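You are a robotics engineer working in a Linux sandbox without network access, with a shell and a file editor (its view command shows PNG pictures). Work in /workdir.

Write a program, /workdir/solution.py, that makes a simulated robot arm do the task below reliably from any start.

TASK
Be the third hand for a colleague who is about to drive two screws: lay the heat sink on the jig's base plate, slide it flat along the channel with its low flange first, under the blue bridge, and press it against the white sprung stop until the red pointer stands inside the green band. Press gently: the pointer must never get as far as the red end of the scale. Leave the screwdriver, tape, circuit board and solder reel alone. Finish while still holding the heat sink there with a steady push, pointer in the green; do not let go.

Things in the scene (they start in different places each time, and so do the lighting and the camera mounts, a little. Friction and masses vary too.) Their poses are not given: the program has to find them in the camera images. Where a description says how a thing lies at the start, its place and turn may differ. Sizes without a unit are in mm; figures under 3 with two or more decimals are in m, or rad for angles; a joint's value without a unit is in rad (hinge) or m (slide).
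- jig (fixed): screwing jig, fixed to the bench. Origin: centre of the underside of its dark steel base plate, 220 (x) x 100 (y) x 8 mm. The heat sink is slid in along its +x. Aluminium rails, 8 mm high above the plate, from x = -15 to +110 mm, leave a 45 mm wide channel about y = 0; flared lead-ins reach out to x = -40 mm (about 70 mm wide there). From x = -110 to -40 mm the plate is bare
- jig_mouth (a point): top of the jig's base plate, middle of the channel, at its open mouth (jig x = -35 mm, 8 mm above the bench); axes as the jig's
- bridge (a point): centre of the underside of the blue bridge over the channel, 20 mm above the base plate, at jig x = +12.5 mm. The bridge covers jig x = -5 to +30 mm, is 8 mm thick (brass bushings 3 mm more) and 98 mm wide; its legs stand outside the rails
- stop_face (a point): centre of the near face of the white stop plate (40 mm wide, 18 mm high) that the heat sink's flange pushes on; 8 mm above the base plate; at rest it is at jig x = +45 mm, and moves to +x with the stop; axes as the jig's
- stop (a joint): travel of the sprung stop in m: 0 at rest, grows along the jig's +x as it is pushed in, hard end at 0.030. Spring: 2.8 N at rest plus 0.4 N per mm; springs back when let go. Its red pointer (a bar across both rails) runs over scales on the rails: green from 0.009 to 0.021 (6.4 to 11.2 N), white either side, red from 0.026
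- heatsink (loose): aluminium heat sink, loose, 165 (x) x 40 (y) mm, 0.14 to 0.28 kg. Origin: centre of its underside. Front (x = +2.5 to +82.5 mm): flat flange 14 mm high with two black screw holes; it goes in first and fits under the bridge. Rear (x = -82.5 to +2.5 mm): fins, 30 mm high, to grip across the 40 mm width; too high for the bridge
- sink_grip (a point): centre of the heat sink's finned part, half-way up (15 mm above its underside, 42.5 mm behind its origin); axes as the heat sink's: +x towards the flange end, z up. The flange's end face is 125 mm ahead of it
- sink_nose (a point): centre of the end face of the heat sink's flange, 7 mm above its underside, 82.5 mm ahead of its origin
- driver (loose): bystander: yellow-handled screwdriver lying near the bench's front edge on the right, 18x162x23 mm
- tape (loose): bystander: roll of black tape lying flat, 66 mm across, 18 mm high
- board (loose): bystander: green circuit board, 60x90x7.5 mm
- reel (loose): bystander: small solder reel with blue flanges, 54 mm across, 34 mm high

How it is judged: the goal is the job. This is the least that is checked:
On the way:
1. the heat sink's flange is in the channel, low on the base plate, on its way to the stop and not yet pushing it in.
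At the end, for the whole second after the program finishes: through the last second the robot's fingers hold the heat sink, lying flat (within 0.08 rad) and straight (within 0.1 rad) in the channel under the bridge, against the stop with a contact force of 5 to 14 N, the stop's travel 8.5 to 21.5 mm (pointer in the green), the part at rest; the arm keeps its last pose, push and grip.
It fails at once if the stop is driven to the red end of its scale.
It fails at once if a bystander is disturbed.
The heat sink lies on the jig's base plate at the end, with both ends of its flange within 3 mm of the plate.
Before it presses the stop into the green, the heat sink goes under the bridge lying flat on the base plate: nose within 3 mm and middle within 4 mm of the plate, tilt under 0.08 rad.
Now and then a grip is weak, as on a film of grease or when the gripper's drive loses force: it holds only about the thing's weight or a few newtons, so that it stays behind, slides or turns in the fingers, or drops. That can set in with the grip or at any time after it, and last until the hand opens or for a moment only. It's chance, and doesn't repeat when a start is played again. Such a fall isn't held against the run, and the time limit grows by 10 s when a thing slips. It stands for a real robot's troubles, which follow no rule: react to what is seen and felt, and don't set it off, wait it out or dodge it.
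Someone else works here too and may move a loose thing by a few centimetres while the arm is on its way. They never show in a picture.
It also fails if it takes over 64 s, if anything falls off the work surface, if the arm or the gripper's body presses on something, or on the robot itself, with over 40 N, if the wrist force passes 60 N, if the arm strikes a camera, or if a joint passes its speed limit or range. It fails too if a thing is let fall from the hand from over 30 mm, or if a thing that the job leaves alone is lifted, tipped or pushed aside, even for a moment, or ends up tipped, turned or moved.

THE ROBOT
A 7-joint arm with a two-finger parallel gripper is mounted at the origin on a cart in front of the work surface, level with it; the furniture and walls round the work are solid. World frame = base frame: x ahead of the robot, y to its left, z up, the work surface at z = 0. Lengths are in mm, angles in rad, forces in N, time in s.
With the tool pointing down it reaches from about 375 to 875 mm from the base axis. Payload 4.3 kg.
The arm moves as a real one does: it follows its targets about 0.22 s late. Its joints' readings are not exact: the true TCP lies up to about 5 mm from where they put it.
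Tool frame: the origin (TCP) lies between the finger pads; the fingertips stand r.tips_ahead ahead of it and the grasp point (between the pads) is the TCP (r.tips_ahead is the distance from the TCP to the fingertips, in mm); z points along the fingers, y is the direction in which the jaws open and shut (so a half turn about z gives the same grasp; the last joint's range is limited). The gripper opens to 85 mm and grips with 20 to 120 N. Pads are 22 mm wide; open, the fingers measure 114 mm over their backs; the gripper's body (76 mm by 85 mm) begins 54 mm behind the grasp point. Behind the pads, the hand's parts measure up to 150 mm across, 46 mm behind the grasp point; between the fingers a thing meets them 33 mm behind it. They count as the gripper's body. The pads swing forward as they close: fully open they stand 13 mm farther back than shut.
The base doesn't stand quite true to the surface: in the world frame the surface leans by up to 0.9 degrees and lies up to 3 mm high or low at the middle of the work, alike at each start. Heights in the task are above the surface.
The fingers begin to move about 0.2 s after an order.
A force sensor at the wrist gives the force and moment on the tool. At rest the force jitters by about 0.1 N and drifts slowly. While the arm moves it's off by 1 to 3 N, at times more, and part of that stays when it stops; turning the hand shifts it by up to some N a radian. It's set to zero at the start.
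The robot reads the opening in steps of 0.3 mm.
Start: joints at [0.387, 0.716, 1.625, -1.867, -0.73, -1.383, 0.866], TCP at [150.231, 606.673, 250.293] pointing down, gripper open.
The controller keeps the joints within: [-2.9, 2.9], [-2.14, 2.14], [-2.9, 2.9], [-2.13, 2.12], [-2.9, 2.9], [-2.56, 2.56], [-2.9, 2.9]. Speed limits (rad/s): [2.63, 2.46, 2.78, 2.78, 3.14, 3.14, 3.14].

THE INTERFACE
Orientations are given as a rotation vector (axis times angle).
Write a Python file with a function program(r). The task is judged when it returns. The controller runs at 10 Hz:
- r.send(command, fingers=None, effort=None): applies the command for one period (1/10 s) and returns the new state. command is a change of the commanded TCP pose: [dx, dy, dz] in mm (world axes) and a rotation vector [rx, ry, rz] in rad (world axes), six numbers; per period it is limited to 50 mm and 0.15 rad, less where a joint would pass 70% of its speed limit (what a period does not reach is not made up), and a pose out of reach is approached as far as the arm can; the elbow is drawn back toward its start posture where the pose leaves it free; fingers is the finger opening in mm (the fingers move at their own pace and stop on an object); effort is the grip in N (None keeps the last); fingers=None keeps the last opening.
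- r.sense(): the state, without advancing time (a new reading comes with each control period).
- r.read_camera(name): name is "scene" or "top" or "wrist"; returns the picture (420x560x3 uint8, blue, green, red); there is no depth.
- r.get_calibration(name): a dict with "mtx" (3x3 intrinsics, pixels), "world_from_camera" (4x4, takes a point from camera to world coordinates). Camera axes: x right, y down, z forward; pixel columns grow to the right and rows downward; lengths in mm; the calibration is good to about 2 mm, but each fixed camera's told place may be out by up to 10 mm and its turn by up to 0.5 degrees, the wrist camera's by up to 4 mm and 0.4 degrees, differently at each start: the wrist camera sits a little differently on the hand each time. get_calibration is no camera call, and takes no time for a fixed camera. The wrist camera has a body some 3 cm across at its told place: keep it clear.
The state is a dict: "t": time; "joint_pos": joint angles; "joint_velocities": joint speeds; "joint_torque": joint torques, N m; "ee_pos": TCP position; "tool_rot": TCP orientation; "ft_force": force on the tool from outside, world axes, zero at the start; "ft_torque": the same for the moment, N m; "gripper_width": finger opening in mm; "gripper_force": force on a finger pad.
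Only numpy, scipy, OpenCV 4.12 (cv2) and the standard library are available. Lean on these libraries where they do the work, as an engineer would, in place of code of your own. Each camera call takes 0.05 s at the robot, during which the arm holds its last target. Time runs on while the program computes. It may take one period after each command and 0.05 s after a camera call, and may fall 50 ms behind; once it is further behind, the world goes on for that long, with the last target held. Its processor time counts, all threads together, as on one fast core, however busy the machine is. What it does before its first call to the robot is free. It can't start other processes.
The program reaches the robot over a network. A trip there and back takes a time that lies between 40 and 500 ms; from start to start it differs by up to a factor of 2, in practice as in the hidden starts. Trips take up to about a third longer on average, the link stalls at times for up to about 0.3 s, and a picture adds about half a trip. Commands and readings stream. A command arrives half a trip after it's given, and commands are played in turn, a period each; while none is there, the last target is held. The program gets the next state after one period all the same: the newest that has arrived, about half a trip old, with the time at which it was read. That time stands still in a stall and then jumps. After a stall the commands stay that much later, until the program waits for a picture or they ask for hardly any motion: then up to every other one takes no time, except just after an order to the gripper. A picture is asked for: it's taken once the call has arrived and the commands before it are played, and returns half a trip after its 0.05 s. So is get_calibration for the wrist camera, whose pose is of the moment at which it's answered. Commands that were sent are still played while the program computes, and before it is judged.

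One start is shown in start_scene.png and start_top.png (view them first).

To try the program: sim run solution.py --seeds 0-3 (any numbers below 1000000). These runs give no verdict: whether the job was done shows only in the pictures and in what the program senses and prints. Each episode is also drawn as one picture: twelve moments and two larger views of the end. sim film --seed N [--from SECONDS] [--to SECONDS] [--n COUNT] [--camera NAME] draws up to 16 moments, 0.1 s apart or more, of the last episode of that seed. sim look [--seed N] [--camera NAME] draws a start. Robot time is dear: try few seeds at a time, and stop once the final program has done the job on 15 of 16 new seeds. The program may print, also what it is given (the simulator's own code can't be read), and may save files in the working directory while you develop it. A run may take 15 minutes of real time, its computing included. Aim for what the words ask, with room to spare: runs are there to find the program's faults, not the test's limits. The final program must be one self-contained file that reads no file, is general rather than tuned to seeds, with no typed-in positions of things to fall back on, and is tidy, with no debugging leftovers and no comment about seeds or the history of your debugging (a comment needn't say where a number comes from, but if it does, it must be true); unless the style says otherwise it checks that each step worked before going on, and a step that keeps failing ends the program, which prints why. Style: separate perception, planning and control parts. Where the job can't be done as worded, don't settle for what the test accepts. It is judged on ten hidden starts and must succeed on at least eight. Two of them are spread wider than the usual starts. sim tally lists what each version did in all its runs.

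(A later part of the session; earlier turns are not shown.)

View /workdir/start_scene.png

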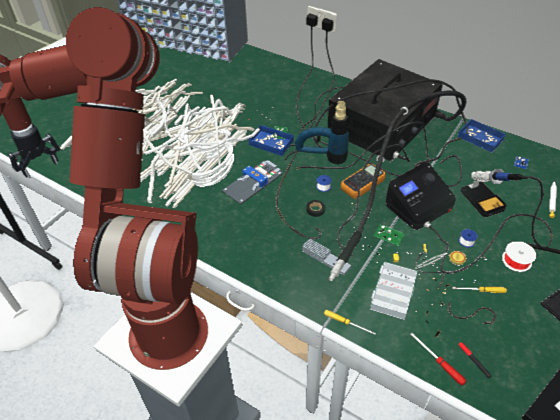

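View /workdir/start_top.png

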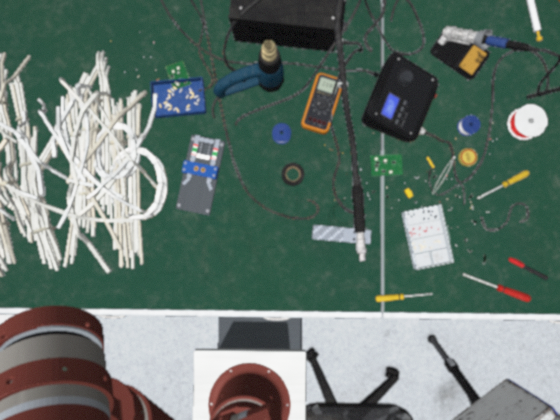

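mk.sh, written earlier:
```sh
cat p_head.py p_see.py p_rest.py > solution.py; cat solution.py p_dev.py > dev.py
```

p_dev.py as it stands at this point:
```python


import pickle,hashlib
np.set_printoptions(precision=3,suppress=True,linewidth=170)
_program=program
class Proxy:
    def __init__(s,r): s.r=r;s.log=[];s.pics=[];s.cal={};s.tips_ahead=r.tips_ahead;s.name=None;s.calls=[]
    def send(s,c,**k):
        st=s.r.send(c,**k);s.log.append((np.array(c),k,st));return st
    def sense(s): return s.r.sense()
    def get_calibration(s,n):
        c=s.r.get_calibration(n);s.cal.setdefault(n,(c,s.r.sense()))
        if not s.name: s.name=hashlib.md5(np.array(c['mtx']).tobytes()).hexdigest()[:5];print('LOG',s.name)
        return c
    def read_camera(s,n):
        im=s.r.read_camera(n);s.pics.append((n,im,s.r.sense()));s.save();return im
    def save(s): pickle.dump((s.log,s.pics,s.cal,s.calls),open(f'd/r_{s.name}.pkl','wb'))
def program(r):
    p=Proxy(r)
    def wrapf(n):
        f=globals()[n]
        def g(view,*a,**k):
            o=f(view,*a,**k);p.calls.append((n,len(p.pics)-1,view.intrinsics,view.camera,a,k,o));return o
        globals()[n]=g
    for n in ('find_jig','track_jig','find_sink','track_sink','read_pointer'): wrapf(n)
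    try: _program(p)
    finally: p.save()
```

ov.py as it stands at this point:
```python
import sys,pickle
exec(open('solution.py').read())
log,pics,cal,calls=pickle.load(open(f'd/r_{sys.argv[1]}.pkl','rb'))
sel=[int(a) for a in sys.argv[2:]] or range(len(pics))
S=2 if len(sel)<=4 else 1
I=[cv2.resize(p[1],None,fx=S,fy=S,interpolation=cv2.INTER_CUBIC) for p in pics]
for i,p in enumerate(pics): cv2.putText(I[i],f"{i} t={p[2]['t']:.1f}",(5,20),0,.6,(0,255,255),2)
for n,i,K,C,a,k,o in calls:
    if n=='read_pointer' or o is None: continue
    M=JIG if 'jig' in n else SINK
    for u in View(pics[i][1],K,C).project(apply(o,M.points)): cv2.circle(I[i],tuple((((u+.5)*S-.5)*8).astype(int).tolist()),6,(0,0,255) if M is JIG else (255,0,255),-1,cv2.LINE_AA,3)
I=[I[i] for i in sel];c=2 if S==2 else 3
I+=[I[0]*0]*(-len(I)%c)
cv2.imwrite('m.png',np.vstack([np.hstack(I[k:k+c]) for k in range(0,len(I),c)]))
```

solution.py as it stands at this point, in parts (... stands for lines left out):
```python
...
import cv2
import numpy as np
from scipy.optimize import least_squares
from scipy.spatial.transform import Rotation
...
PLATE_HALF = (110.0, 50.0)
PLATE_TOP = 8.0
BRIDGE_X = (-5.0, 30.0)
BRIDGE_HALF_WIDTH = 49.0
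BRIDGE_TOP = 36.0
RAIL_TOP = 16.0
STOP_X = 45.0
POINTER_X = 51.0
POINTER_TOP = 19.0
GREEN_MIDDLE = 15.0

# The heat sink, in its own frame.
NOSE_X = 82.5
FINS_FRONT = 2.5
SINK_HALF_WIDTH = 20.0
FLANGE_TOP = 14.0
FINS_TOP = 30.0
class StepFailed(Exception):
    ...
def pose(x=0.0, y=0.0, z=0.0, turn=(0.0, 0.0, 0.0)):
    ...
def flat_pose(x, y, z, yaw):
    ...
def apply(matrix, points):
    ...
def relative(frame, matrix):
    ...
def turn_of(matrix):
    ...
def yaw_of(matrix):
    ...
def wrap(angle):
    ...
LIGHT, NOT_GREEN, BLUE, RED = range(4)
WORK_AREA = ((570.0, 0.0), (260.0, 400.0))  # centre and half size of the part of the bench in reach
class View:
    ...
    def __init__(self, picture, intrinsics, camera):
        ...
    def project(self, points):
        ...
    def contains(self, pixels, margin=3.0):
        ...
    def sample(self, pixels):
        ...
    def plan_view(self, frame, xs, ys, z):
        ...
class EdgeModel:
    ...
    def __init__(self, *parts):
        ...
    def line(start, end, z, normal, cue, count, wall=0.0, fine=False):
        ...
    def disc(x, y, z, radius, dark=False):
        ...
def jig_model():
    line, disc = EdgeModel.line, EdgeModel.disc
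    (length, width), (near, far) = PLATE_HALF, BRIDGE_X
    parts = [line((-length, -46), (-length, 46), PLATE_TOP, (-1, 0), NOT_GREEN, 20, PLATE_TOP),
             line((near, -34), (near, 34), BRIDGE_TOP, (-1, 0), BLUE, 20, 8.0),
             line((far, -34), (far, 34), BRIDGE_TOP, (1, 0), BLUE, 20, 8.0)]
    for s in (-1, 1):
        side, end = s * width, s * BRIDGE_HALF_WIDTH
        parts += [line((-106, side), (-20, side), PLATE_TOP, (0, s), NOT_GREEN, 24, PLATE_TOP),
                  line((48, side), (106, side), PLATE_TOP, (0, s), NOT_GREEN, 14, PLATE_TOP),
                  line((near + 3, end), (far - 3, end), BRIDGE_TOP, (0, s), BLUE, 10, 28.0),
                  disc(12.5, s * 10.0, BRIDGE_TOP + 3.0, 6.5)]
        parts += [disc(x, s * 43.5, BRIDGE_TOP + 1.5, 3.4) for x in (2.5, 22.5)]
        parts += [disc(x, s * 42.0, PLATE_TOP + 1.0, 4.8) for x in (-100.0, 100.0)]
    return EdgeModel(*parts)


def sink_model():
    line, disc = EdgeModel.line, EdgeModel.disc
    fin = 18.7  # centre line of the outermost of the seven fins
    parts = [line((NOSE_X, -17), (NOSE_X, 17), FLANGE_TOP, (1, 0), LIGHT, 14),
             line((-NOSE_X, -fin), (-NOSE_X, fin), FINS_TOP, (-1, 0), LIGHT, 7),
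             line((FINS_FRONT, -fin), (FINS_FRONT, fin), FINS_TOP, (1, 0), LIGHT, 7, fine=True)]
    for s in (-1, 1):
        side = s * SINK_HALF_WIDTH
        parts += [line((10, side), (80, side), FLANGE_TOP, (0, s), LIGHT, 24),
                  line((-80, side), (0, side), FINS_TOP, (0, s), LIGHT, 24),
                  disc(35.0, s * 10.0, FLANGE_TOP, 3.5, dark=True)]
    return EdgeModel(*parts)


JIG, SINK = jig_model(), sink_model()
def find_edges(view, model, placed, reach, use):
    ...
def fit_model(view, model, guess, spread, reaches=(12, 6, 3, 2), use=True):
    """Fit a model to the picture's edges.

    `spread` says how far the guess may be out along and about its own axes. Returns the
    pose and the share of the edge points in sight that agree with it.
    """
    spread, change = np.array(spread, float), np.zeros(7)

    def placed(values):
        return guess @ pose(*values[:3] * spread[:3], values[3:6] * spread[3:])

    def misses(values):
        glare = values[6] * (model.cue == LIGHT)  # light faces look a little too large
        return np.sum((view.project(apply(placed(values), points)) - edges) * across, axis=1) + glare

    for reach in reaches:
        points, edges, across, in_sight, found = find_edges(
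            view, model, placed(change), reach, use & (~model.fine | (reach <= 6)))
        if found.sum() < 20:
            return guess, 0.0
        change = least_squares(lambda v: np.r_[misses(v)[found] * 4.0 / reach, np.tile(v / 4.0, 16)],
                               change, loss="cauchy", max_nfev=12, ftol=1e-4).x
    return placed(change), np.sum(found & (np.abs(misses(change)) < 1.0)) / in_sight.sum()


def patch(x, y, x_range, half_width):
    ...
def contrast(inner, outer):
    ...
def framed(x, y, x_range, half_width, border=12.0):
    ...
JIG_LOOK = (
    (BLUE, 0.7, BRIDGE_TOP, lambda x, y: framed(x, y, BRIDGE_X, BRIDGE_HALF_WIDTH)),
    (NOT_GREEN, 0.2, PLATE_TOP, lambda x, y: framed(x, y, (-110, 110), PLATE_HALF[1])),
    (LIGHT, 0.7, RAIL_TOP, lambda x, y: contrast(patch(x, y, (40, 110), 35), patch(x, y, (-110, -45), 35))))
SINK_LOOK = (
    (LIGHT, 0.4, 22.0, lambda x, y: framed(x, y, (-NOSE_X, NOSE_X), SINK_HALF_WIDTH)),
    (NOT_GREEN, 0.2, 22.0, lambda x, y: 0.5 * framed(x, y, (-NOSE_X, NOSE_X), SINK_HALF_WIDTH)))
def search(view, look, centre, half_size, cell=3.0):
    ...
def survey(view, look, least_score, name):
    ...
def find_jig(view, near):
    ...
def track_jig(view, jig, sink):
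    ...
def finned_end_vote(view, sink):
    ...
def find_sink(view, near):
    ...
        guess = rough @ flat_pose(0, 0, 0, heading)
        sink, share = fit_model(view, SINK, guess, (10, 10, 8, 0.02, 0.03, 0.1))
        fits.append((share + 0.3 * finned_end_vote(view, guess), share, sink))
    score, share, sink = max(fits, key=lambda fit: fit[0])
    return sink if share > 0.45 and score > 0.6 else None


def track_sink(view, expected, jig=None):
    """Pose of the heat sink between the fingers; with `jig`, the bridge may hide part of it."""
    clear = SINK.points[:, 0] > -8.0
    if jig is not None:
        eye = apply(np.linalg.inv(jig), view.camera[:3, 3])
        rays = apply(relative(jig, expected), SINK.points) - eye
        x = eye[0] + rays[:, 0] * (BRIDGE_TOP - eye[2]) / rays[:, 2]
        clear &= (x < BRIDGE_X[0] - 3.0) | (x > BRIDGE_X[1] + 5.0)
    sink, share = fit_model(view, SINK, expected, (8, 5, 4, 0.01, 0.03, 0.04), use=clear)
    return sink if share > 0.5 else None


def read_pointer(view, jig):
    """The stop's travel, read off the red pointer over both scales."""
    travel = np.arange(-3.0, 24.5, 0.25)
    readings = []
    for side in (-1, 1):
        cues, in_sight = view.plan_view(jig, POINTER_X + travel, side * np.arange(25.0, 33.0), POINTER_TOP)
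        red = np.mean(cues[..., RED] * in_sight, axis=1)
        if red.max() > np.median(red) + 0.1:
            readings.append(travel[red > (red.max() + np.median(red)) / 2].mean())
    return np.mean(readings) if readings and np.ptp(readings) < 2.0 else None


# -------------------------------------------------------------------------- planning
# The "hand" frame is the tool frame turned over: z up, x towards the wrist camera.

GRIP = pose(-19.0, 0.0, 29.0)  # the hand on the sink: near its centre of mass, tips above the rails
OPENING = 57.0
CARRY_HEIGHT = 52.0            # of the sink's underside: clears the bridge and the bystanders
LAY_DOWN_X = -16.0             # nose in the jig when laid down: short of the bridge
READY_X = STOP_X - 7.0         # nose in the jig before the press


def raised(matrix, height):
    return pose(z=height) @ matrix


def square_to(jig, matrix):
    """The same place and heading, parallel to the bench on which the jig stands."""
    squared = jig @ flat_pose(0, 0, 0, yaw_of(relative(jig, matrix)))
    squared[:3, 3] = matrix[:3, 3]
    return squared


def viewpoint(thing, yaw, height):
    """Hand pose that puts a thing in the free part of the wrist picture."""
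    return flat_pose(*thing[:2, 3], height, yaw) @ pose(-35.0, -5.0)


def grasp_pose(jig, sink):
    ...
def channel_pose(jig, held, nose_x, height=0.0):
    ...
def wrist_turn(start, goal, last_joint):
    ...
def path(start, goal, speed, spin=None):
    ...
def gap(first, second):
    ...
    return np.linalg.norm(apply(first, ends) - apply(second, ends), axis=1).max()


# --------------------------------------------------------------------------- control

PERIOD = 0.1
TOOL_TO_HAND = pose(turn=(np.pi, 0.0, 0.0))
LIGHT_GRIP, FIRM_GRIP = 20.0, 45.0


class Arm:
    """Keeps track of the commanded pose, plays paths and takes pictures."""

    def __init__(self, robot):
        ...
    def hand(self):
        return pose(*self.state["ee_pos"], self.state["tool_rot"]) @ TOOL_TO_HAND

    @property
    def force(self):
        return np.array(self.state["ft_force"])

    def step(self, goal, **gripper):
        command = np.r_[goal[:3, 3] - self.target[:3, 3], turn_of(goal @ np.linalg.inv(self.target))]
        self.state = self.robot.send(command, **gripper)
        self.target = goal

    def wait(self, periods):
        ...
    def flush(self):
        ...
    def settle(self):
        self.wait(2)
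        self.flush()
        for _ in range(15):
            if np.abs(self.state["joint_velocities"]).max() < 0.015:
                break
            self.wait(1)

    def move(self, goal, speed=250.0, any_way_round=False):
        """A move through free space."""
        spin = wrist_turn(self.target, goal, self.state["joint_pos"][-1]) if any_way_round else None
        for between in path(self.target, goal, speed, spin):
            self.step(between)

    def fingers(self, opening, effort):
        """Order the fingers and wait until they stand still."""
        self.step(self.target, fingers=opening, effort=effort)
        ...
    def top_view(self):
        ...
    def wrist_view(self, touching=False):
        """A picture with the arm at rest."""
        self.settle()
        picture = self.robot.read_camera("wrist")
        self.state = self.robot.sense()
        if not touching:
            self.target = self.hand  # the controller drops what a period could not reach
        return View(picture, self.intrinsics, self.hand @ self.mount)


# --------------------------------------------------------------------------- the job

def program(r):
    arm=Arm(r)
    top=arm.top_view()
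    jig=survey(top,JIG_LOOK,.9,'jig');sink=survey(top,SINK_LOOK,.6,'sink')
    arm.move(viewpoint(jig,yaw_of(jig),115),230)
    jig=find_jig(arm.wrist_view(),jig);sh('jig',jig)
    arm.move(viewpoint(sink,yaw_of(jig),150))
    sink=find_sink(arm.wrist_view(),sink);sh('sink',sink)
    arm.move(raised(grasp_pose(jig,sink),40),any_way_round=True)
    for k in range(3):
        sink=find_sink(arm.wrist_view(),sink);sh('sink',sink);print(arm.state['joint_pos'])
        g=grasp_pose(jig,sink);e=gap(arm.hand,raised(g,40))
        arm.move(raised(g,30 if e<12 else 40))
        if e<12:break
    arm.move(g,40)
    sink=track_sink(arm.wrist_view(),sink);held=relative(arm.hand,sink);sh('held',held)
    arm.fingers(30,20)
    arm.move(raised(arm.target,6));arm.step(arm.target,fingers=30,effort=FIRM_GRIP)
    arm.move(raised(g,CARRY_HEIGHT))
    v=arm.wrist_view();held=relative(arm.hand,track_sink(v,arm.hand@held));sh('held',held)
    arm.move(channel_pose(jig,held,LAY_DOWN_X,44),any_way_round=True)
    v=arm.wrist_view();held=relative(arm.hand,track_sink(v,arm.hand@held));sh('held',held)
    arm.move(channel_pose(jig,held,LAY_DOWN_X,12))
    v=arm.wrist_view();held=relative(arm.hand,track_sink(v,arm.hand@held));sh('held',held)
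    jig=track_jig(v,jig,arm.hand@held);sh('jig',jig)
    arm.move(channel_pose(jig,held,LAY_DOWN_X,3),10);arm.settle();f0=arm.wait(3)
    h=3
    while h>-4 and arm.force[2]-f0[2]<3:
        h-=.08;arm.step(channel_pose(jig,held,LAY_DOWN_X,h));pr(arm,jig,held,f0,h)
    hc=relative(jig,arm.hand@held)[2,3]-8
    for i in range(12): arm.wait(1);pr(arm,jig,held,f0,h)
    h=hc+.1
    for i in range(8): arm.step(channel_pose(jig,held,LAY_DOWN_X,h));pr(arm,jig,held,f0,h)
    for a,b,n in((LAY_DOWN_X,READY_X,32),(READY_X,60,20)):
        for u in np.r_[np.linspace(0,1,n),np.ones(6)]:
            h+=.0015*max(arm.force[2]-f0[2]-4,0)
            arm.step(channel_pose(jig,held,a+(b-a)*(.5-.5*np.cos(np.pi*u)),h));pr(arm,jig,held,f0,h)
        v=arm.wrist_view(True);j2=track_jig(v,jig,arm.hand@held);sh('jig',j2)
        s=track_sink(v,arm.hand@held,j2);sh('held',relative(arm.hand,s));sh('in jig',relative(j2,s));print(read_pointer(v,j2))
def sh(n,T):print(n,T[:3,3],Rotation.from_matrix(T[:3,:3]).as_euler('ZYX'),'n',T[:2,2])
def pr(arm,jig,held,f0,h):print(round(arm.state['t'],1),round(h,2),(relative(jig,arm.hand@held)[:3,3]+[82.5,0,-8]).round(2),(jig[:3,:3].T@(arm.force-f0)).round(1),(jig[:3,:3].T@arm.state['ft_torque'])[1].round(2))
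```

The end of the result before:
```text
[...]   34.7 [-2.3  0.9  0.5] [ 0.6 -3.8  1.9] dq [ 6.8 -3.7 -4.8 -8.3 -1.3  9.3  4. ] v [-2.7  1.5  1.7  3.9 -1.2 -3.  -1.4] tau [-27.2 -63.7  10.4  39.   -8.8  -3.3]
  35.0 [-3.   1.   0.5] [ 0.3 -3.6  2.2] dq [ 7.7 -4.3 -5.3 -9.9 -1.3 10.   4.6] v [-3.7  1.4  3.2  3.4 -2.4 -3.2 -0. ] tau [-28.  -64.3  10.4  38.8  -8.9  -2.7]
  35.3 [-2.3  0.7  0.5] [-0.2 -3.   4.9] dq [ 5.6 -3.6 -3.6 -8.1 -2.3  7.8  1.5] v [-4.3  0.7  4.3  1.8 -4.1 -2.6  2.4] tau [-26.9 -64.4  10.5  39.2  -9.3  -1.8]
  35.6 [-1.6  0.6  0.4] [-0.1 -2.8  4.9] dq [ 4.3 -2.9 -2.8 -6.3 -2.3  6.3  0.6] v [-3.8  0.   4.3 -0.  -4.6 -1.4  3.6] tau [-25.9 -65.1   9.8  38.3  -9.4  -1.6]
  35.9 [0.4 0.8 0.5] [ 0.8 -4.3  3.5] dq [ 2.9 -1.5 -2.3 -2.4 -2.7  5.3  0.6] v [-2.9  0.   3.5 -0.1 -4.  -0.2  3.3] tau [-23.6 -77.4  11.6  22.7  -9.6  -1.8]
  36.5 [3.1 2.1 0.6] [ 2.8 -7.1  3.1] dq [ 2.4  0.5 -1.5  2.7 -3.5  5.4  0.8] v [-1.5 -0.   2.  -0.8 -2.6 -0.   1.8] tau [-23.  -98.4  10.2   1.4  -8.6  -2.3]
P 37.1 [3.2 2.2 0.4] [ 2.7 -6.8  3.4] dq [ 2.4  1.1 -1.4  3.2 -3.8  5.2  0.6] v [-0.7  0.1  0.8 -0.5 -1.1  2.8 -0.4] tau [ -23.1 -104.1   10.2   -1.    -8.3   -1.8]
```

```bash
cd /workdir; cat > bundle.py <<'E'
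import sys,pickle,glob
exec(open('solution.py').read())
from scipy.sparse import lil_matrix
np.set_printoptions(precision=3,suppress=True,linewidth=170)
obs=[]
l,p=pickle.load(open('d/p1.pkl','rb'))
V=lambda k:View(p[k][1],p[k][2]['mtx'],p[k][2]['world_from_camera'])
for k in (3,4): obs.append(('p1',k,V(k),JIG,find_jig(V(k),pose(570,116))))
obs.append(('p1',5,V(5),JIG,fit_model(V(5),JIG,obs[-1][-1],(5,5,5,.01,.01,.03))[0]))
for k in (5,6,7): obs.append(('p1',k,V(k),SINK,find_sink(V(k),pose(600,-90))))
for f in sorted(glob.glob('d/r_*.pkl'))[:8]:
    log,pics,cal,calls=pickle.load(open(f,'rb'));n_t=0
    for n,i,K,C,a,k,o in calls:
        n_t+=n=='track_sink'
        if o is not None and (n[:4]=='find' or (n=='track_sink' and n_t==1)): obs.append((f,i,View(pics[i][1],K,C),JIG if 'jig' in n else SINK,o))
D=[]
for f,i,v,M,T in obs:
    pts,e,ac,ins,fo=find_edges(v,M,T,2,True);D.append((pts,e,ac,fo))
def basis(M):
    P,N=M.points,M.normals;B={};X,Y,Z=np.eye(3)
    def add(n,m,d): B[n]=m[:,None]*d
    if M is SINK:
        fl=(P[:,2]==14)&~M.fine;ho=(P[:,2]==14)&M.fine;fi=P[:,2]==30
        add('flw',fl&(N[:,1]!=0),N);add('nose',fl&(N[:,0]!=0),N);add('hx',ho,X);add('hr',ho,-N);add('fw',fi&(N[:,1]!=0),N);add('ff',fi&(N[:,0]>0),N);add('fr',fi&(N[:,0]<0),N)
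    else:
        ps=M.fine&(P[:,2]<20);bu=M.fine&(P[:,2]>38.5);bs=M.fine&~ps&~bu;sy=np.sign(P[:,1:2])*Y
        add('psx',ps,np.sign(P[:,:1])*X);add('psy',ps,sy);add('psz',ps,Z);add('psr',ps,N);add('bur',bu,N);add('bsr',bs,N);add('bsx',bs,np.sign(P[:,:1]-12.5)*X);add('bsy',bs,sy);add('bsz',bs,Z)
        add('plate',M.cue==NOT_GREEN,N);add('bridge',M.cue==BLUE,N)
    return B
BS={id(M):basis(M) for M in (JIG,SINK)};names=[n for b in BS.values() for n in b];G=len(names)+2
def res(x):
    out=[]
    for j,((f,i,v,M,T),(pts,e,ac,fo)) in enumerate(zip(obs,D)):
        q=x[G+7*j:G+7*j+7];P=pts+sum(x[names.index(n)]*b for n,b in BS[id(M)].items())
        Tn=T@pose(*q[:3],q[3:6]/100);u=v.project(apply(Tn,P));c=v.intrinsics[:2,2];w=(u-c)/v.intrinsics[0,0]
        u=c+(u-c)*(1+x[G-2]/100*(w**2).sum(1,keepdims=True))*(1+x[G-1]/100)
        out.append((((u-e)*ac).sum(1)+q[6]*(M.cue==LIGHT))[fo]);out.append(np.tile(np.r_[Tn[:2,2]*15,q[6]],30))
    return np.concatenate(out+[x[:G]*.5])
s=least_squares(res,np.zeros(G+7*len(obs)),loss='soft_l1',f_scale=.4,max_nfev=15);x=s.x
print(dict(zip(names+['k1%','f%'],x[:G].round(2).tolist())),np.median(abs(res(x*0))),np.median(abs(s.fun)))
for j,(f,i,v,M,T) in enumerate(obs):
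    q=x[G+7*j:G+7*j+7];Tn=T@pose(*q[:3],q[3:6]/100);print(f,i,'J' if M is JIG else 'S',T[:3,3],T[:2,2],'->',Tn[:3,3],Tn[:2,2],q[6].round(2))
E
python3 bundle.py
```

```text
{'psx': -2.07, 'psy': 0.01, 'psz': 0.32, 'psr': -0.07, 'bur': 0.0, 'bsr': -0.01, 'bsx': -0.5, 'bsy': -0.55, 'bsz': 1.04, 'plate': -0.58, 'bridge': -0.12, 'flw': -0.08, 'nose': -0.24, 'hx': 0.72, 'hr': -0.28, 'fw': 0.07, 'ff': -0.17, 'fr': 0.13, 'k1%': -1.22, 'f%': 2.01} 0.18710301816463554 0.10689277543894489
p1 3 J [568.253 115.597   0.843] [ 0.001 -0.005] -> [567.61  115.654  -1.133] [-0.006 -0.005] -0.05
p1 4 J [570.04  116.006   1.158] [-0.004 -0.004] -> [569.831 116.204   0.003] [-0.005 -0.006] -0.05
p1 5 J [569.67  118.804   0.091] [0.006 0.01 ] -> [570.688 115.944   1.673] [-0.006 -0.009] 0.17
p1 5 S [600.564 -91.62    2.3  ] [0.027 0.007] -> [599.664 -91.685  -0.235] [-0.007 -0.002] 0.07
p1 6 S [608.7   -95.733   5.007] [-0.002  0.015] -> [609.166 -94.414   0.359] [-0.003  0.001] 0.16
p1 7 S [601.609 -92.275   3.526] [0.022 0.005] -> [600.756 -92.324   1.749] [-0.006 -0.004] -0.11
d/r_8199b.pkl 1 J [574.163 182.956   1.604] [-0.001 -0.002] -> [573.657 183.089   0.172] [-0.009 -0.   ] 0.01
d/r_8199b.pkl 2 S [ 496.962 -176.032    4.296] [-0.02  -0.008] -> [ 495.884 -175.864   -0.182] [-0.007 -0.003] 0.15
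d/r_8199b.pkl 3 S [ 499.552 -179.259    2.59 ] [-0.033 -0.012] -> [ 500.283 -179.199    0.695] [-0.009 -0.003] -0.03
d/r_8199b.pkl 4 S [ 498.45  -179.564    3.249] [-0.026 -0.013] -> [ 498.716 -179.437   -0.108] [-0.004 -0.003] -0.09
```

```bash
cd /workdir; cat > t2.py <<'E'
import pickle
exec(open('solution.py').read())
log,pics,cal,calls=pickle.load(open('d/r_8199b.pkl','rb'))
l,p=pickle.load(open('d/p1.pkl','rb'))
V=lambda k:View(p[k][1],p[k][2]['mtx'],p[k][2]['world_from_camera'])
L=[(View(pics[i][1],K,C),o) for n,i,K,C,a,k,o in calls if 'jig' in n and i!=7]+[(V(k),find_jig(V(k),pose(570,116))) for k in (3,4)]
for v,o in L:
    xs=np.arange(44,92,.2);c,ins=v.plan_view(o,xs,np.r_[26:33,-33:-26].astype(float),16.3)
    r=(c[...,RED]*ins).mean(1);g=-(c[...,NOT_GREEN]*ins).mean(1)
    print(relative(o,v.camera)[:3,3].round(),'red',xs[np.nonzero(np.diff(r>.15))].round(1),r[:100].max().round(2),'green',xs[np.nonzero(np.diff(g>.2))].round(1))
E
python3 t2.py
python3 - <<'E'
s=open('bundle.py').read()
s=s.replace("G=len(names)+2","G=len(names)+5").replace("*(1+x[G-1]/100)","*(1+x[G-1]/100)*[1,1+x[G-3]/100]+x[G-5:G-3]").replace("['k1%','f%']","['cx','cy','asp%','k1%','f%']")
s=s.replace("add('plate',M.cue==NOT_GREEN,N)","add('platey',(M.cue==NOT_GREEN)&(N[:,0]==0),N);add('platex',(M.cue==NOT_GREEN)&(N[:,0]!=0),N)")
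open('bundle.py','w').write(s)
E
python3 bundle.py
```

```text
[ 30.   9. 239.] red [52.2 54.4 78.4 84. ] 0.35 green [61.6 73.2]
[  2.  13. 165.] red [54.8 57. ] 0.71 green []
[ 26.  15. 166.] red [75.4 82.6] -0.0 green [61.4 73.4]
[ 43.  27. 264.] red [51.4 53.6 78.2 84.2] 0.28 green [61.6 73. ]
[ 63.  26. 199.] red [50.4 52.6 78.4 84.2] 0.38 green [61.6 73.2]
{'psx': -1.42, 'psy': -0.01, 'psz': 0.03, 'psr': -0.07, 'bur': 0.03, 'bsr': -0.0, 'bsx': -0.43, 'bsy': -0.55, 'bsz': 1.18, 'platey': -0.64, 'platex': -0.26, 'bridge': -0.04, 'flw': -0.11, 'nose': 0.17, 'hx': 0.91, 'hr': -0.27, 'fw': 0.05, 'ff': -0.28, 'fr': 0.55, 'cx': -1.83, 'cy': 2.28, 'asp%': -0.9, 'k1%': -0.78, 'f%': 3.1} 0.1861822456121488 0.10702616386112208
p1 3 J [568.253 115.597   0.843] [ 0.001 -0.005] -> [569.15  114.553  -4.188] [-0.006 -0.002] -0.05
p1 4 J [570.04  116.006   1.158] [-0.004 -0.004] -> [570.761 115.311  -2.366] [-0.007 -0.004] -0.05
p1 5 J [569.67  118.804   0.091] [0.006 0.01 ] -> [572.259 114.423  -1.733] [-0.007 -0.001] 0.18
p1 5 S [600.564 -91.62    2.3  ] [0.027 0.007] -> [601.252 -92.726  -2.791] [-0.005 -0.001] 0.05
p1 6 S [608.7   -95.733   5.007] [-0.002  0.015] -> [607.367 -94.324  -3.201] [ 0.002 -0.001] 0.25
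p1 7 S [601.609 -92.275   3.526] [0.022 0.005] -> [601.853 -93.083  -0.134] [-0.005 -0.002] -0.13
d/r_8199b.pkl 1 J [574.163 182.956   1.604] [-0.001 -0.002] -> [574.633 181.676  -2.58 ] [-0.007  0.003] 0.01
d/r_8199b.pkl 2 S [ 496.962 -176.032    4.296] [-0.02  -0.008] -> [ 497.096 -177.511   -3.188] [-0.009 -0.002] 0.17
d/r_8199b.pkl 3 S [ 499.552 -179.259    2.59 ] [-0.033 -0.012] -> [ 499.164 -178.415   -1.208] [-0.01  -0.004] -0.04
d/r_8199b.pkl 4 S [ 498.45  -179.564    3.249] [-0.026 -0.013] -> [ 497.891 -178.81    -1.697] [-0.003 -0.004] -0.1
```

```bash
cd /workdir; sed -i 's/out+\[x\[:G\]\*.5\]/out+[x[:G]*.5,np.tile(x[[G-5,G-4,G-3,G-1]]*10,20)]/' bundle.py; python3 bundle.py;  sed 's/G-3,G-1\]/G-3,G-2,G-1]/' bundle.py | python3 - | head -1
```

```text
{'psx': -2.06, 'psy': 0.04, 'psz': 0.27, 'psr': -0.07, 'bur': -0.02, 'bsr': -0.02, 'bsx': -0.53, 'bsy': -0.6, 'bsz': 0.83, 'platey': -0.54, 'platex': -0.78, 'bridge': -0.2, 'flw': -0.08, 'nose': -0.29, 'hx': 0.71, 'hr': -0.28, 'fw': 0.06, 'ff': -0.18, 'fr': 0.07, 'cx': -0.0, 'cy': 0.0, 'asp%': -0.0, 'k1%': -1.36, 'f%': 0.0} 0.1730357756536884 0.09389024479290586
p1 3 J [568.253 115.597   0.843] [ 0.001 -0.005] -> [568.746 115.938   3.759] [-0.003 -0.003] -0.04
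p1 4 J [570.04  116.006   1.158] [-0.004 -0.004] -> [570.655 116.393   3.714] [-0.002 -0.003] -0.05
p1 5 J [569.67  118.804   0.091] [0.006 0.01 ] -> [571.834 116.366   6.687] [-0.003 -0.013] 0.17
p1 5 S [600.564 -91.62    2.3  ] [0.027 0.007] -> [600.897 -91.364   4.598] [-0.005 -0.001] 0.06
p1 6 S [608.7   -95.733   5.007] [-0.002  0.015] -> [608.54  -95.478   5.146] [-0.005 -0.   ] 0.17
p1 7 S [601.609 -92.275   3.526] [0.022 0.005] -> [601.609 -92.131   5.186] [-0.004 -0.002] -0.12
d/r_8199b.pkl 1 J [574.163 182.956   1.604] [-0.001 -0.002] -> [574.656 182.983   4.531] [-0.006 -0.   ] 0.01
d/r_8199b.pkl 2 S [ 496.962 -176.032    4.296] [-0.02  -0.008] -> [ 497.085 -176.056    4.449] [-0.005 -0.002] 0.17
d/r_8199b.pkl 3 S [ 499.552 -179.259    2.59 ] [-0.033 -0.012] -> [ 499.39  -179.444    4.288] [-0.012 -0.004] -0.03
d/r_8199b.pkl 4 S [ 498.45  -179.564    3.249] [-0.026 -0.013] -> [ 498.015 -179.61     2.639] [-0.005 -0.004] -0.08
{'psx': -2.12, 'psy': 0.03, 'psz': 0.01, 'psr': -0.09, 'bur': -0.01, 'bsr': -0.02, 'bsx': -0.51, 'bsy': -0.51, 'bsz': 0.66, 'platey': -0.57, 'platex': -1.02, 'bridge': -0.17, 'flw': -0.09, 'nose': -0.46, 'hx': 0.71, 'hr': -0.28, 'fw': 0.05, 'ff': -0.2, 'fr': -0.1, 'cx': -0.0, 'cy': 0.0, 'asp%': -0.0, 'k1%': -0.0, 'f%': 0.0} 0.1730357756536884 0.09140112019776922
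```

```bash
cd /workdir; python3 - <<'E'
s=open('p_see.py').read()
def rep(a,b):
    global s
    assert a in s,a
    s=s.replace(a,b)
rep("s * 43.5, BRIDGE_TOP + 1.5, 3.4) for x in (2.5, 22.5)","s * 43.0, BRIDGE_TOP + 2.0, 3.4) for x in (3.0, 22.0)")
rep("4.8) for x in (-100.0, 100.0)","4.7) for x in (-98.0, 98.0)")
rep("disc(35.0, s * 10.0, FLANGE_TOP, 3.5","disc(35.8, s * 10.0, FLANGE_TOP, 3.25")
rep("line((NOSE_X, -17), (NOSE_X, 17)","line((nose, -17), (nose, 17)")
rep("    fin = 18.7  # centre line of the outermost of the seven fins\n","    nose = NOSE_X - 0.3  # where the flange's top face is seen to end\n    fin = 18.7           # centre line of the outermost of the seven fins\n")
rep("np.zeros(7)","np.zeros(9)")
rep("glare = values[6] * (model.cue == LIGHT)  # light faces look a little too large","glare = values[6 + model.cue]  # blur shifts the edges of each cue a little")
rep("""        if red.max() > np.median(red) + 0.1:
            readings.append(travel[red > (red.max() + np.median(red)) / 2].mean())
""","""        if red.max() > 0.2:  # the first red met is the near side of the pointer, 2 mm wide
            readings.append(travel[np.argmax(red > 0.2)] + 1.0)
""")
rep("np.arange(-3.0, 24.5, 0.25)","np.arange(-4.0, 26.0, 0.1)")
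rep('''def track_sink(view, expected, jig=None):
    """Pose of the heat sink between the fingers; with `jig`, the bridge may hide part of it."""
''','''def fit_near_sink(view, expected, jig, spread):
    """Fit the part of the heat sink that neither the fingers nor the bridge hide."""
''')
i=s.index("    clear = SINK.points[:, 0] > -8.0");j=s.index("def read_pointer")
s=s[:i]+'''    eye = apply(np.linalg.inv(jig), view.camera[:3, 3])
    points = apply(relative(jig, expected), SINK.points)
    x, y, _ = (eye + (points - eye) * (BRIDGE_TOP - eye[2]) / (points - eye)[:, 2:]).T
    hidden = ((x > BRIDGE_X[0] - 3.0) & (x < BRIDGE_X[1] + 5.0) & (np.abs(y) < BRIDGE_HALF_WIDTH)
              & (points[:, 2] < BRIDGE_TOP))
    return fit_model(view, SINK, expected, spread, use=~hidden & (SINK.points[:, 0] > -8.0))


def track_sink(view, expected, jig):
    """Pose of the heat sink between the fingers, if it lies much as expected."""
    sink, share = fit_near_sink(view, expected, jig, (8, 5, 4, 0.001, 0.001, 0.04))
    return sink if share > 0.55 else None


def find_sink_in_channel(view, jig):
    fits = [fit_near_sink(view, jig @ pose(nose - NOSE_X, 0.0, PLATE_TOP), jig, (6, 2, 0.5, 0.001, 0.001, 0.03))
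            for nose in np.arange(-20.0, STOP_X + 1, 8.0)]
    sink, share = max(fits, key=lambda fit: fit[1])
    return sink if share > 0.55 else None


'''+s[j:]
open('p_see.py','w').write(s)
s=open('p_head.py').read()
rep("POINTER_X = 51.0\nPOINTER_TOP = 19.0","POINTER_X = 52.0\nPOINTER_TOP = 27.0")
open('p_head.py','w').write(s)
s=open('p_dev.py').read()
rep("        if not s.name: s.name=hashlib.md5(np.array(c['mtx']).tobytes()).hexdigest()[:5];print('LOG',s.name)\n","")
rep("im=s.r.read_camera(n);s.pics.append((n,im,s.r.sense()));s.save();return im","""im=s.r.read_camera(n);s.pics.append((n,im,s.r.sense()))
        if not s.name: s.name=hashlib.md5(im.tobytes()).hexdigest()[:5];print('LOG',s.name)
        s.save();return im""")
rep("return st\n","""
        if len(s.log)%10==0: s.save()
        return st
""")
rep("'read_pointer')","'read_pointer','find_sink_in_channel')")
open('p_dev.py','w').write(s)

s=open('p_rest.py').read()
rep("pose(-19.0, 0.0, 29.0)","pose(-17.0, 0.0, 28.0)")
rep("LAY_DOWN_X = -16.0             # nose in the jig when laid down: short of the bridge\n",
"""HOVER = 42.0                   # of the hand above its grasp, for a close look
GLIDE_X = -32.0                # nose in the jig where the glide on to the plate begins
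REST_X = -12.0                 # nose in the jig where the sink can lie on the plate unheld
""")
rep("READY_X = STOP_X - 7.0 ","READY_X = STOP_X - 5.0 ")
i=s.index("def gap(");j=s.index("# ------",i)
s=s[:i]+'''def lined_up(hand, grasp, tolerance):
    offset = relative(grasp, hand)
    return np.abs(offset[:2, 3]).max() < tolerance and abs(yaw_of(offset)) < tolerance / 60.0


def has_slipped(held, seen):
    """Whether the flange has moved in the plane of the pads."""
    middle = ((NOSE_X + FINS_FRONT) / 2, 0.0, FLANGE_TOP)
    along, _, up = apply(seen, middle) - apply(held, middle)
    return np.hypot(along, up) > 3.0


def in_channel(jig, sink):
    x, y, z = apply(relative(jig, sink), (NOSE_X, 0.0, 0.0))
    return GLIDE_X < x < PLATE_HALF[0] and abs(y) < 8.0 and z < RAIL_TOP and abs(yaw_of(relative(jig, sink))) < 0.15


'''+s[j:]
rep('''        """A picture with the arm at rest."""
        self.settle()
''','''        """A picture with the arm at rest.

        In contact the arm is left to stop by itself: idle commands let the elbow drift,
        and joints that reverse against their friction shift the hand by millimetres.
        """
        if touching:
            self.flush()
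            self.flush()
        else:
            self.settle()
''')
rep('''    def move(self, goal, speed=250.0, any_way_round=False):
        """A move through free space."""''','''    def move(self, goal, speed=250.0, any_way_round=False, until=lambda: False):
        """Move on a straight line; returns False if `until` cut the move short."""''')
rep('''            self.step(between)
''','''            self.step(between)
            if until():
                return False
        return True
''')
rep('''    def step(self''','''    @property
    def holding(self):
        return abs(self.state["gripper_width"] - 2 * SINK_HALF_WIDTH) < 4.0

    def step(self''')
s=s[:s.index("def program")]+'''class Job:
    """The steps of the job. Each raises StepFailed if its check fails."""

    ATTEMPTS = 4

    def __init__(self, robot):
        self.arm = Arm(robot)
        self.jig = None       # pose in the world
        self.sink = None      # pose in the world where it was last known to lie
        self.held = None      # pose of the sink in the hand, while it is gripped
        self.unloaded = None  # force reading with the sink hanging free

    def run(self):
        self.locate()
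        for _ in range(self.ATTEMPTS):
            try:
                self.reach()
                self.grip()
                if not in_channel(self.jig, self.sink):
                    self.carry()
                self.line_up()
                self.slide_in()
                self.press()
                return
            except StepFailed as failure:
                print(f"{self.arm.state['t']:.1f} s: {failure}")
                self.put_down()
        raise StepFailed(f"no success in {self.ATTEMPTS} attempts")

    @property
    def contact(self):
        """Force on the held sink, in the jig's axes."""
        return self.jig[:3, :3].T @ (self.arm.force - self.unloaded)

    @property
    def nose(self):
        """Where the hand's target puts the lower edge of the sink's nose, in the jig."""
        return apply(relative(self.jig, self.arm.target @ self.held), (NOSE_X, 0.0, 0.0))

    def locate(self):
        top = self.arm.top_view()
        rough = survey(top, JIG_LOOK, 0.8, "jig")
        self.sink = survey(top, SINK_LOOK, 0.5, "heat sink")
        for height in (130.0, 170.0, 100.0):
            self.arm.move(viewpoint(rough, yaw_of(rough), height), speed=220.0)
            self.jig = find_jig(self.arm.wrist_view(), rough)
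            if self.jig is not None:
                return
        raise StepFailed("the wrist camera does not show the jig")

    def look_for_sink(self):
        """Find the sink from above; failing that, step aside and ask the top camera again."""
        arm = self.arm
        for height in (150.0, 190.0):
            arm.move(viewpoint(self.sink, yaw_of(arm.target), height))
            sink = find_sink(arm.wrist_view(), self.sink)
            if sink is not None:
                return sink
            arm.move(out_of_sight(), any_way_round=True)
            self.sink = survey(arm.top_view(), SINK_LOOK, 0.4, "heat sink")
        raise StepFailed("the wrist camera does not show the heat sink")

    def reach(self):
        """Bring the open fingers round the fins, looking again on the way in case the sink moves."""
        arm = self.arm
        if in_channel(self.jig, self.sink):
            arm.move(grasp_pose(self.jig, self.sink), speed=40.0)
            arm.settle()
            return
        if not lined_up(arm.target, grasp_pose(self.jig, self.sink), 40.0):
            self.sink = self.look_for_sink()
        arm.step(arm.target, fingers=OPENING, effort=LIGHT_GRIP)
        arm.move(raised(grasp_pose(self.jig, self.sink), HOVER), any_way_round=True)
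        low = False
        for _ in range(6):
            sink = find_sink(arm.wrist_view(), self.sink)
            if sink is None:
                raise StepFailed("lost sight of the heat sink")
            self.sink = lying(self.jig, sink)
            grasp = grasp_pose(self.jig, self.sink)
            if low and lined_up(arm.hand, grasp, 3.0):
                return
            if lined_up(arm.hand, grasp, 7.0):
                if not low:
                    arm.move(raised(grasp, 24.0))
                arm.move(grasp, speed=35.0)
                low = True
            else:
                if low:
                    arm.move(raised(arm.target, HOVER))
                arm.move(raised(grasp, HOVER))
                low = False
        raise StepFailed("could not line up with the heat sink")

    def grip(self):
        """Closing pads press the sink down, so they grip firmly only once it is off the ground."""
        arm = self.arm
        self.held = between_pads(relative(arm.hand, self.sink))
        self.unloaded = arm.force
        arm.fingers(SHUT, LIGHT_GRIP)
        if not arm.holding:
            raise StepFailed("the fingers did not close on the fins")
        arm.move(raised(arm.target, 2.5))
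        arm.step(arm.target, fingers=SHUT, effort=FIRM_GRIP)

    def check_grip(self, view):
        sink = track_sink(view, self.arm.hand @ self.held, self.jig) if self.arm.holding else None
        if sink is None or has_slipped(self.held, relative(self.arm.hand, sink)):
            raise StepFailed("the heat sink slipped in the fingers")
        return relative(self.arm.hand, sink)

    def carry(self):
        arm = self.arm
        arm.move(raised(arm.target, CARRY_HEIGHT))
        self.held = self.check_grip(arm.wrist_view())
        above = channel_pose(self.jig, self.held, GLIDE_X, CARRY_HEIGHT - PLATE_TOP)
        if not arm.move(above, speed=180.0, any_way_round=True,
                        until=lambda: not arm.holding or np.linalg.norm(self.contact) > 18.0):
            raise StepFailed("the heat sink was lost or caught on the way")
        self.measure(arm.wrist_view())

    def measure(self, view):
        """Take the sink and the jig from one picture, so that the arm's errors cancel."""
        self.held = self.check_grip(view)
        self.update_jig(view)

    def update_jig(self, view):
        jig = track_jig(view, self.jig, self.arm.hand @ self.held)
        if jig is None:
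            raise StepFailed("lost sight of the jig")
        self.jig = jig

    def line_up(self):
        """Hold the sink just above the plate, in front of the channel."""
        arm = self.arm
        height = 2.5 if self.nose[0] > BRIDGE_X[0] - 5.0 else 6.0
        arm.move(channel_pose(self.jig, self.held, GLIDE_X, height), speed=40.0)
        self.measure(arm.wrist_view())
        arm.move(channel_pose(self.jig, self.held, GLIDE_X, 2.0), speed=6.0)
        self.unloaded = arm.wait(3)

    def advance(self, distance, speed, limit, land=False):
        """Move along the channel, resting lightly on the plate and yielding to the rails.

        With `land`, the sink glides down until it touches. Returns False if the force
        against the motion passed `limit`.
        """
        arm = self.arm
        count = int(np.ceil(abs(distance) / (speed * PERIOD)))
        glide, descent = 0.12, 0.0
        for _ in range(count):
            against, sideways, up = self.contact
            if -against * np.sign(distance) > limit:
                return False
            if land and up < 2.0 and descent < 5.0:
                rise = -glide
            elif land:
                land, rise = False, min(descent, 3 * glide)  # take back what was still on its way
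            else:
                rise = 0.003 * (up - RESTING_FORCE)
            descent -= rise
            aside = 0.01 * (sideways - np.clip(sideways, -2.0, 2.0))
            arm.step(pose(*self.jig[:3, :3] @ (distance / count, aside, rise)) @ arm.target)
        return True

    def slide_in(self):
        """Lay the sink on the plate and slide it under the bridge, to just short of the stop."""
        if not self.advance(READY_X - self.nose[0], speed=13.0, limit=12.0, land=True):
            raise StepFailed("the heat sink caught in the channel")
        view = self.arm.wrist_view(touching=True)
        self.update_jig(view)
        self.check_grip(view)

    def press(self):
        """Push until two pictures running show the pointer at rest near the middle of the green."""
        arm = self.arm
        previous = None
        travel = self.travel_by_hand()
        for _ in range(7):
            if abs(travel - GREEN_MIDDLE) > 2.0:
                self.advance(GREEN_MIDDLE - travel, speed=10.0, limit=19.0)
            view = arm.wrist_view(touching=True)
            self.update_jig(view)
            travel = read_pointer(view, self.jig)
            if travel is None or not arm.holding or abs(travel - self.travel_by_hand()) > 4.0:
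                raise StepFailed("the pointer does not follow the hand: the heat sink slipped")
            push = -self.contact[0]
            steady = previous is not None and abs(travel - previous) < 0.5
            if steady and abs(travel - GREEN_MIDDLE) <= 2.0 and push > 3.0:
                print(f"holding: pointer at {travel:.1f} mm, pushing with {push:.1f} N")
                return
            previous = travel
        raise StepFailed("the pointer did not come to rest in the green")

    def travel_by_hand(self):
        return apply(relative(self.jig, self.arm.hand @ self.held), (NOSE_X, 0.0, 0.0))[0] - STOP_X

    def put_down(self):
        """After a failed step: set the sink down, let go and find where it lies."""
        arm = self.arm
        if self.held is not None:
            if arm.holding:
                self.lower()
            self.sink, self.held = arm.target @ self.held, None
            arm.fingers(OPENING, LIGHT_GRIP)
            if in_channel(self.jig, self.sink):
                sink = find_sink_in_channel(arm.wrist_view(), self.jig)
                if sink is not None and in_channel(self.jig, sink):
                    self.sink = sink
                    return
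        arm.move(raised(arm.target, 140.0 - arm.target[2, 3]))
        sink = find_sink(arm.wrist_view(), self.sink)
        self.sink = lying(self.jig, self.look_for_sink() if sink is None else sink)

    def lower(self):
        """Take the load off the stop, or bring the sink down on to whatever is below it."""
        arm = self.arm
        x, y, z = self.nose
        over_channel = abs(y) < 8.0 and abs(x - GLIDE_X) < 10.0
        if in_channel(self.jig, arm.target @ self.held) and x > REST_X:
            self.advance(min(READY_X - x, -1.0), speed=20.0, limit=12.0)
            return
        arm.step(arm.target, fingers=SHUT, effort=LIGHT_GRIP)
        if over_channel:
            down = channel_pose(self.jig, self.held, REST_X, 1.5)
        else:
            down = raised(arm.target, 1.5 - z)
        arm.move(down, speed=25.0, until=lambda: self.contact[2] > 8.0)


def program(r):
    cv2.setNumThreads(1)
    try:
        Job(r).run()
    except StepFailed as failure:
        print(f"giving up: {failure}")
'''
rep("LIGHT_GRIP, FIRM_GRIP = 20.0, 45.0","LIGHT_GRIP, FIRM_GRIP = 20.0, 40.0\nRESTING_FORCE = 5.0  # with which the sliding sink bears on the plate")
rep("OPENING = 57.0","OPENING, SHUT = 57.0, 30.0")
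rep('''def viewpoint(''','''def lying(jig, sink):
    """A sink that looks nearly flat is flat: the jig shows the bench's lean more exactly."""
    return square_to(jig, sink) if relative(jig, sink)[2, 2] > np.cos(0.04) else sink


def between_pads(held):
    """The sink's pose in the hand once the pads have centred it and squared it up."""
    return pose(held[0, 3], 0.0, held[2, 3], (0.0, turn_of(held)[1], 0.0))


def out_of_sight():
    """Hand pose that leaves the top camera a clear view of the work area."""
    return flat_pose(0, 0, 0, 1.1) @ pose(600.0, 0.0, 220.0)


def viewpoint(''')
open('p_rest.py','w').write(s)
E
cat > rep.py <<'E'
import sys,pickle
exec(open('solution.py').read())
np.set_printoptions(precision=3,suppress=True,linewidth=170)
log,pics,cal,calls=pickle.load(open(f'd/r_{sys.argv[1]}.pkl','rb'))
H=lambda s:pose(*s['ee_pos'],s['tool_rot'])@TOOL_TO_HAND
eu=lambda T:Rotation.from_matrix(T[:3,:3]).as_euler('ZYX')
J=[];Hd=[]
for n,i,K,C,a,k,o in calls:
    s=pics[i][2]
    if o is None or n=='read_pointer': print(i,round(s['t'],1),n,o,s['ft_force'],abs(s['joint_velocities']).max().round(3));continue
    h=relative(H(s),o)
    print(i,round(s['t'],1),n,o[:3,3].round(1),round(yaw_of(o),3),o[:2,2],*((h[:3,3].round(1),eu(h),'j7',s['joint_pos'][6].round(2)) if 'sink' in n else ()))
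    if n=='track_jig':J.append((s['t'],o))
    if n=='track_sink':Hd.append(h)
if len(sys.argv)>2:
    t0,jig=J[1];held=Hd[2];L=[x for x in log if x[2]['t']>t0];f0=L[0][2]['ft_force'];m0=L[0][2]['ft_torque'];c=0
    for i,(cm,k,s) in enumerate(L):
        c=c+jig[:3,:3].T@cm[:3]
        f=jig[:3,:3].T@(s['ft_force']-f0);m=jig[:3,:3].T@(s['ft_torque']-m0)
        if i%int(sys.argv[2])==0:print(round(s['t'],1),c.round(2),(relative(jig,H(s)@held)[:3,3]+[82.5,0,-8]).round(2),f.round(1),'xc',round((-.165*f[0]-m[1])/f[2]) if f[2]>2 else '',round(s['gripper_force']))
E
sh mk.sh; sim run dev.py --seeds 7-8
```

```text
seed 7: ran (38.03 s, 1.37 s of it while the program computed)
  peaks (forces smoothed over 0.04 s; joint_speed as a share of its limit): {'wrist_N': 38.71, 'joint_speed': 0.58}
  printed:
    LOG 26f21
    holding: pointer at 13.7 mm, pushing with 12.4 N
seed 8: stopped at 64.00 s: out of time (64.0 s, 5.83 s of it while the program computed)
  peaks (forces smoothed over 0.04 s; joint_speed as a share of its limit): {'wrist_N': 1.83, 'joint_speed': 0.51}; upsets: ['heatsink was moved 16 mm at 7.6 s']
  printed:
    LOG 6a922
    23.4 s: could not line up with the heat sink
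    37.5 s: could not line up with the heat sink
    51.4 s: could not line up with the heat sink
seed 7 drawn, picture: /workdir/pics/film_6_7.png
seed 8 drawn, picture: /workdir/pics/film_6_8.png
2 run
```

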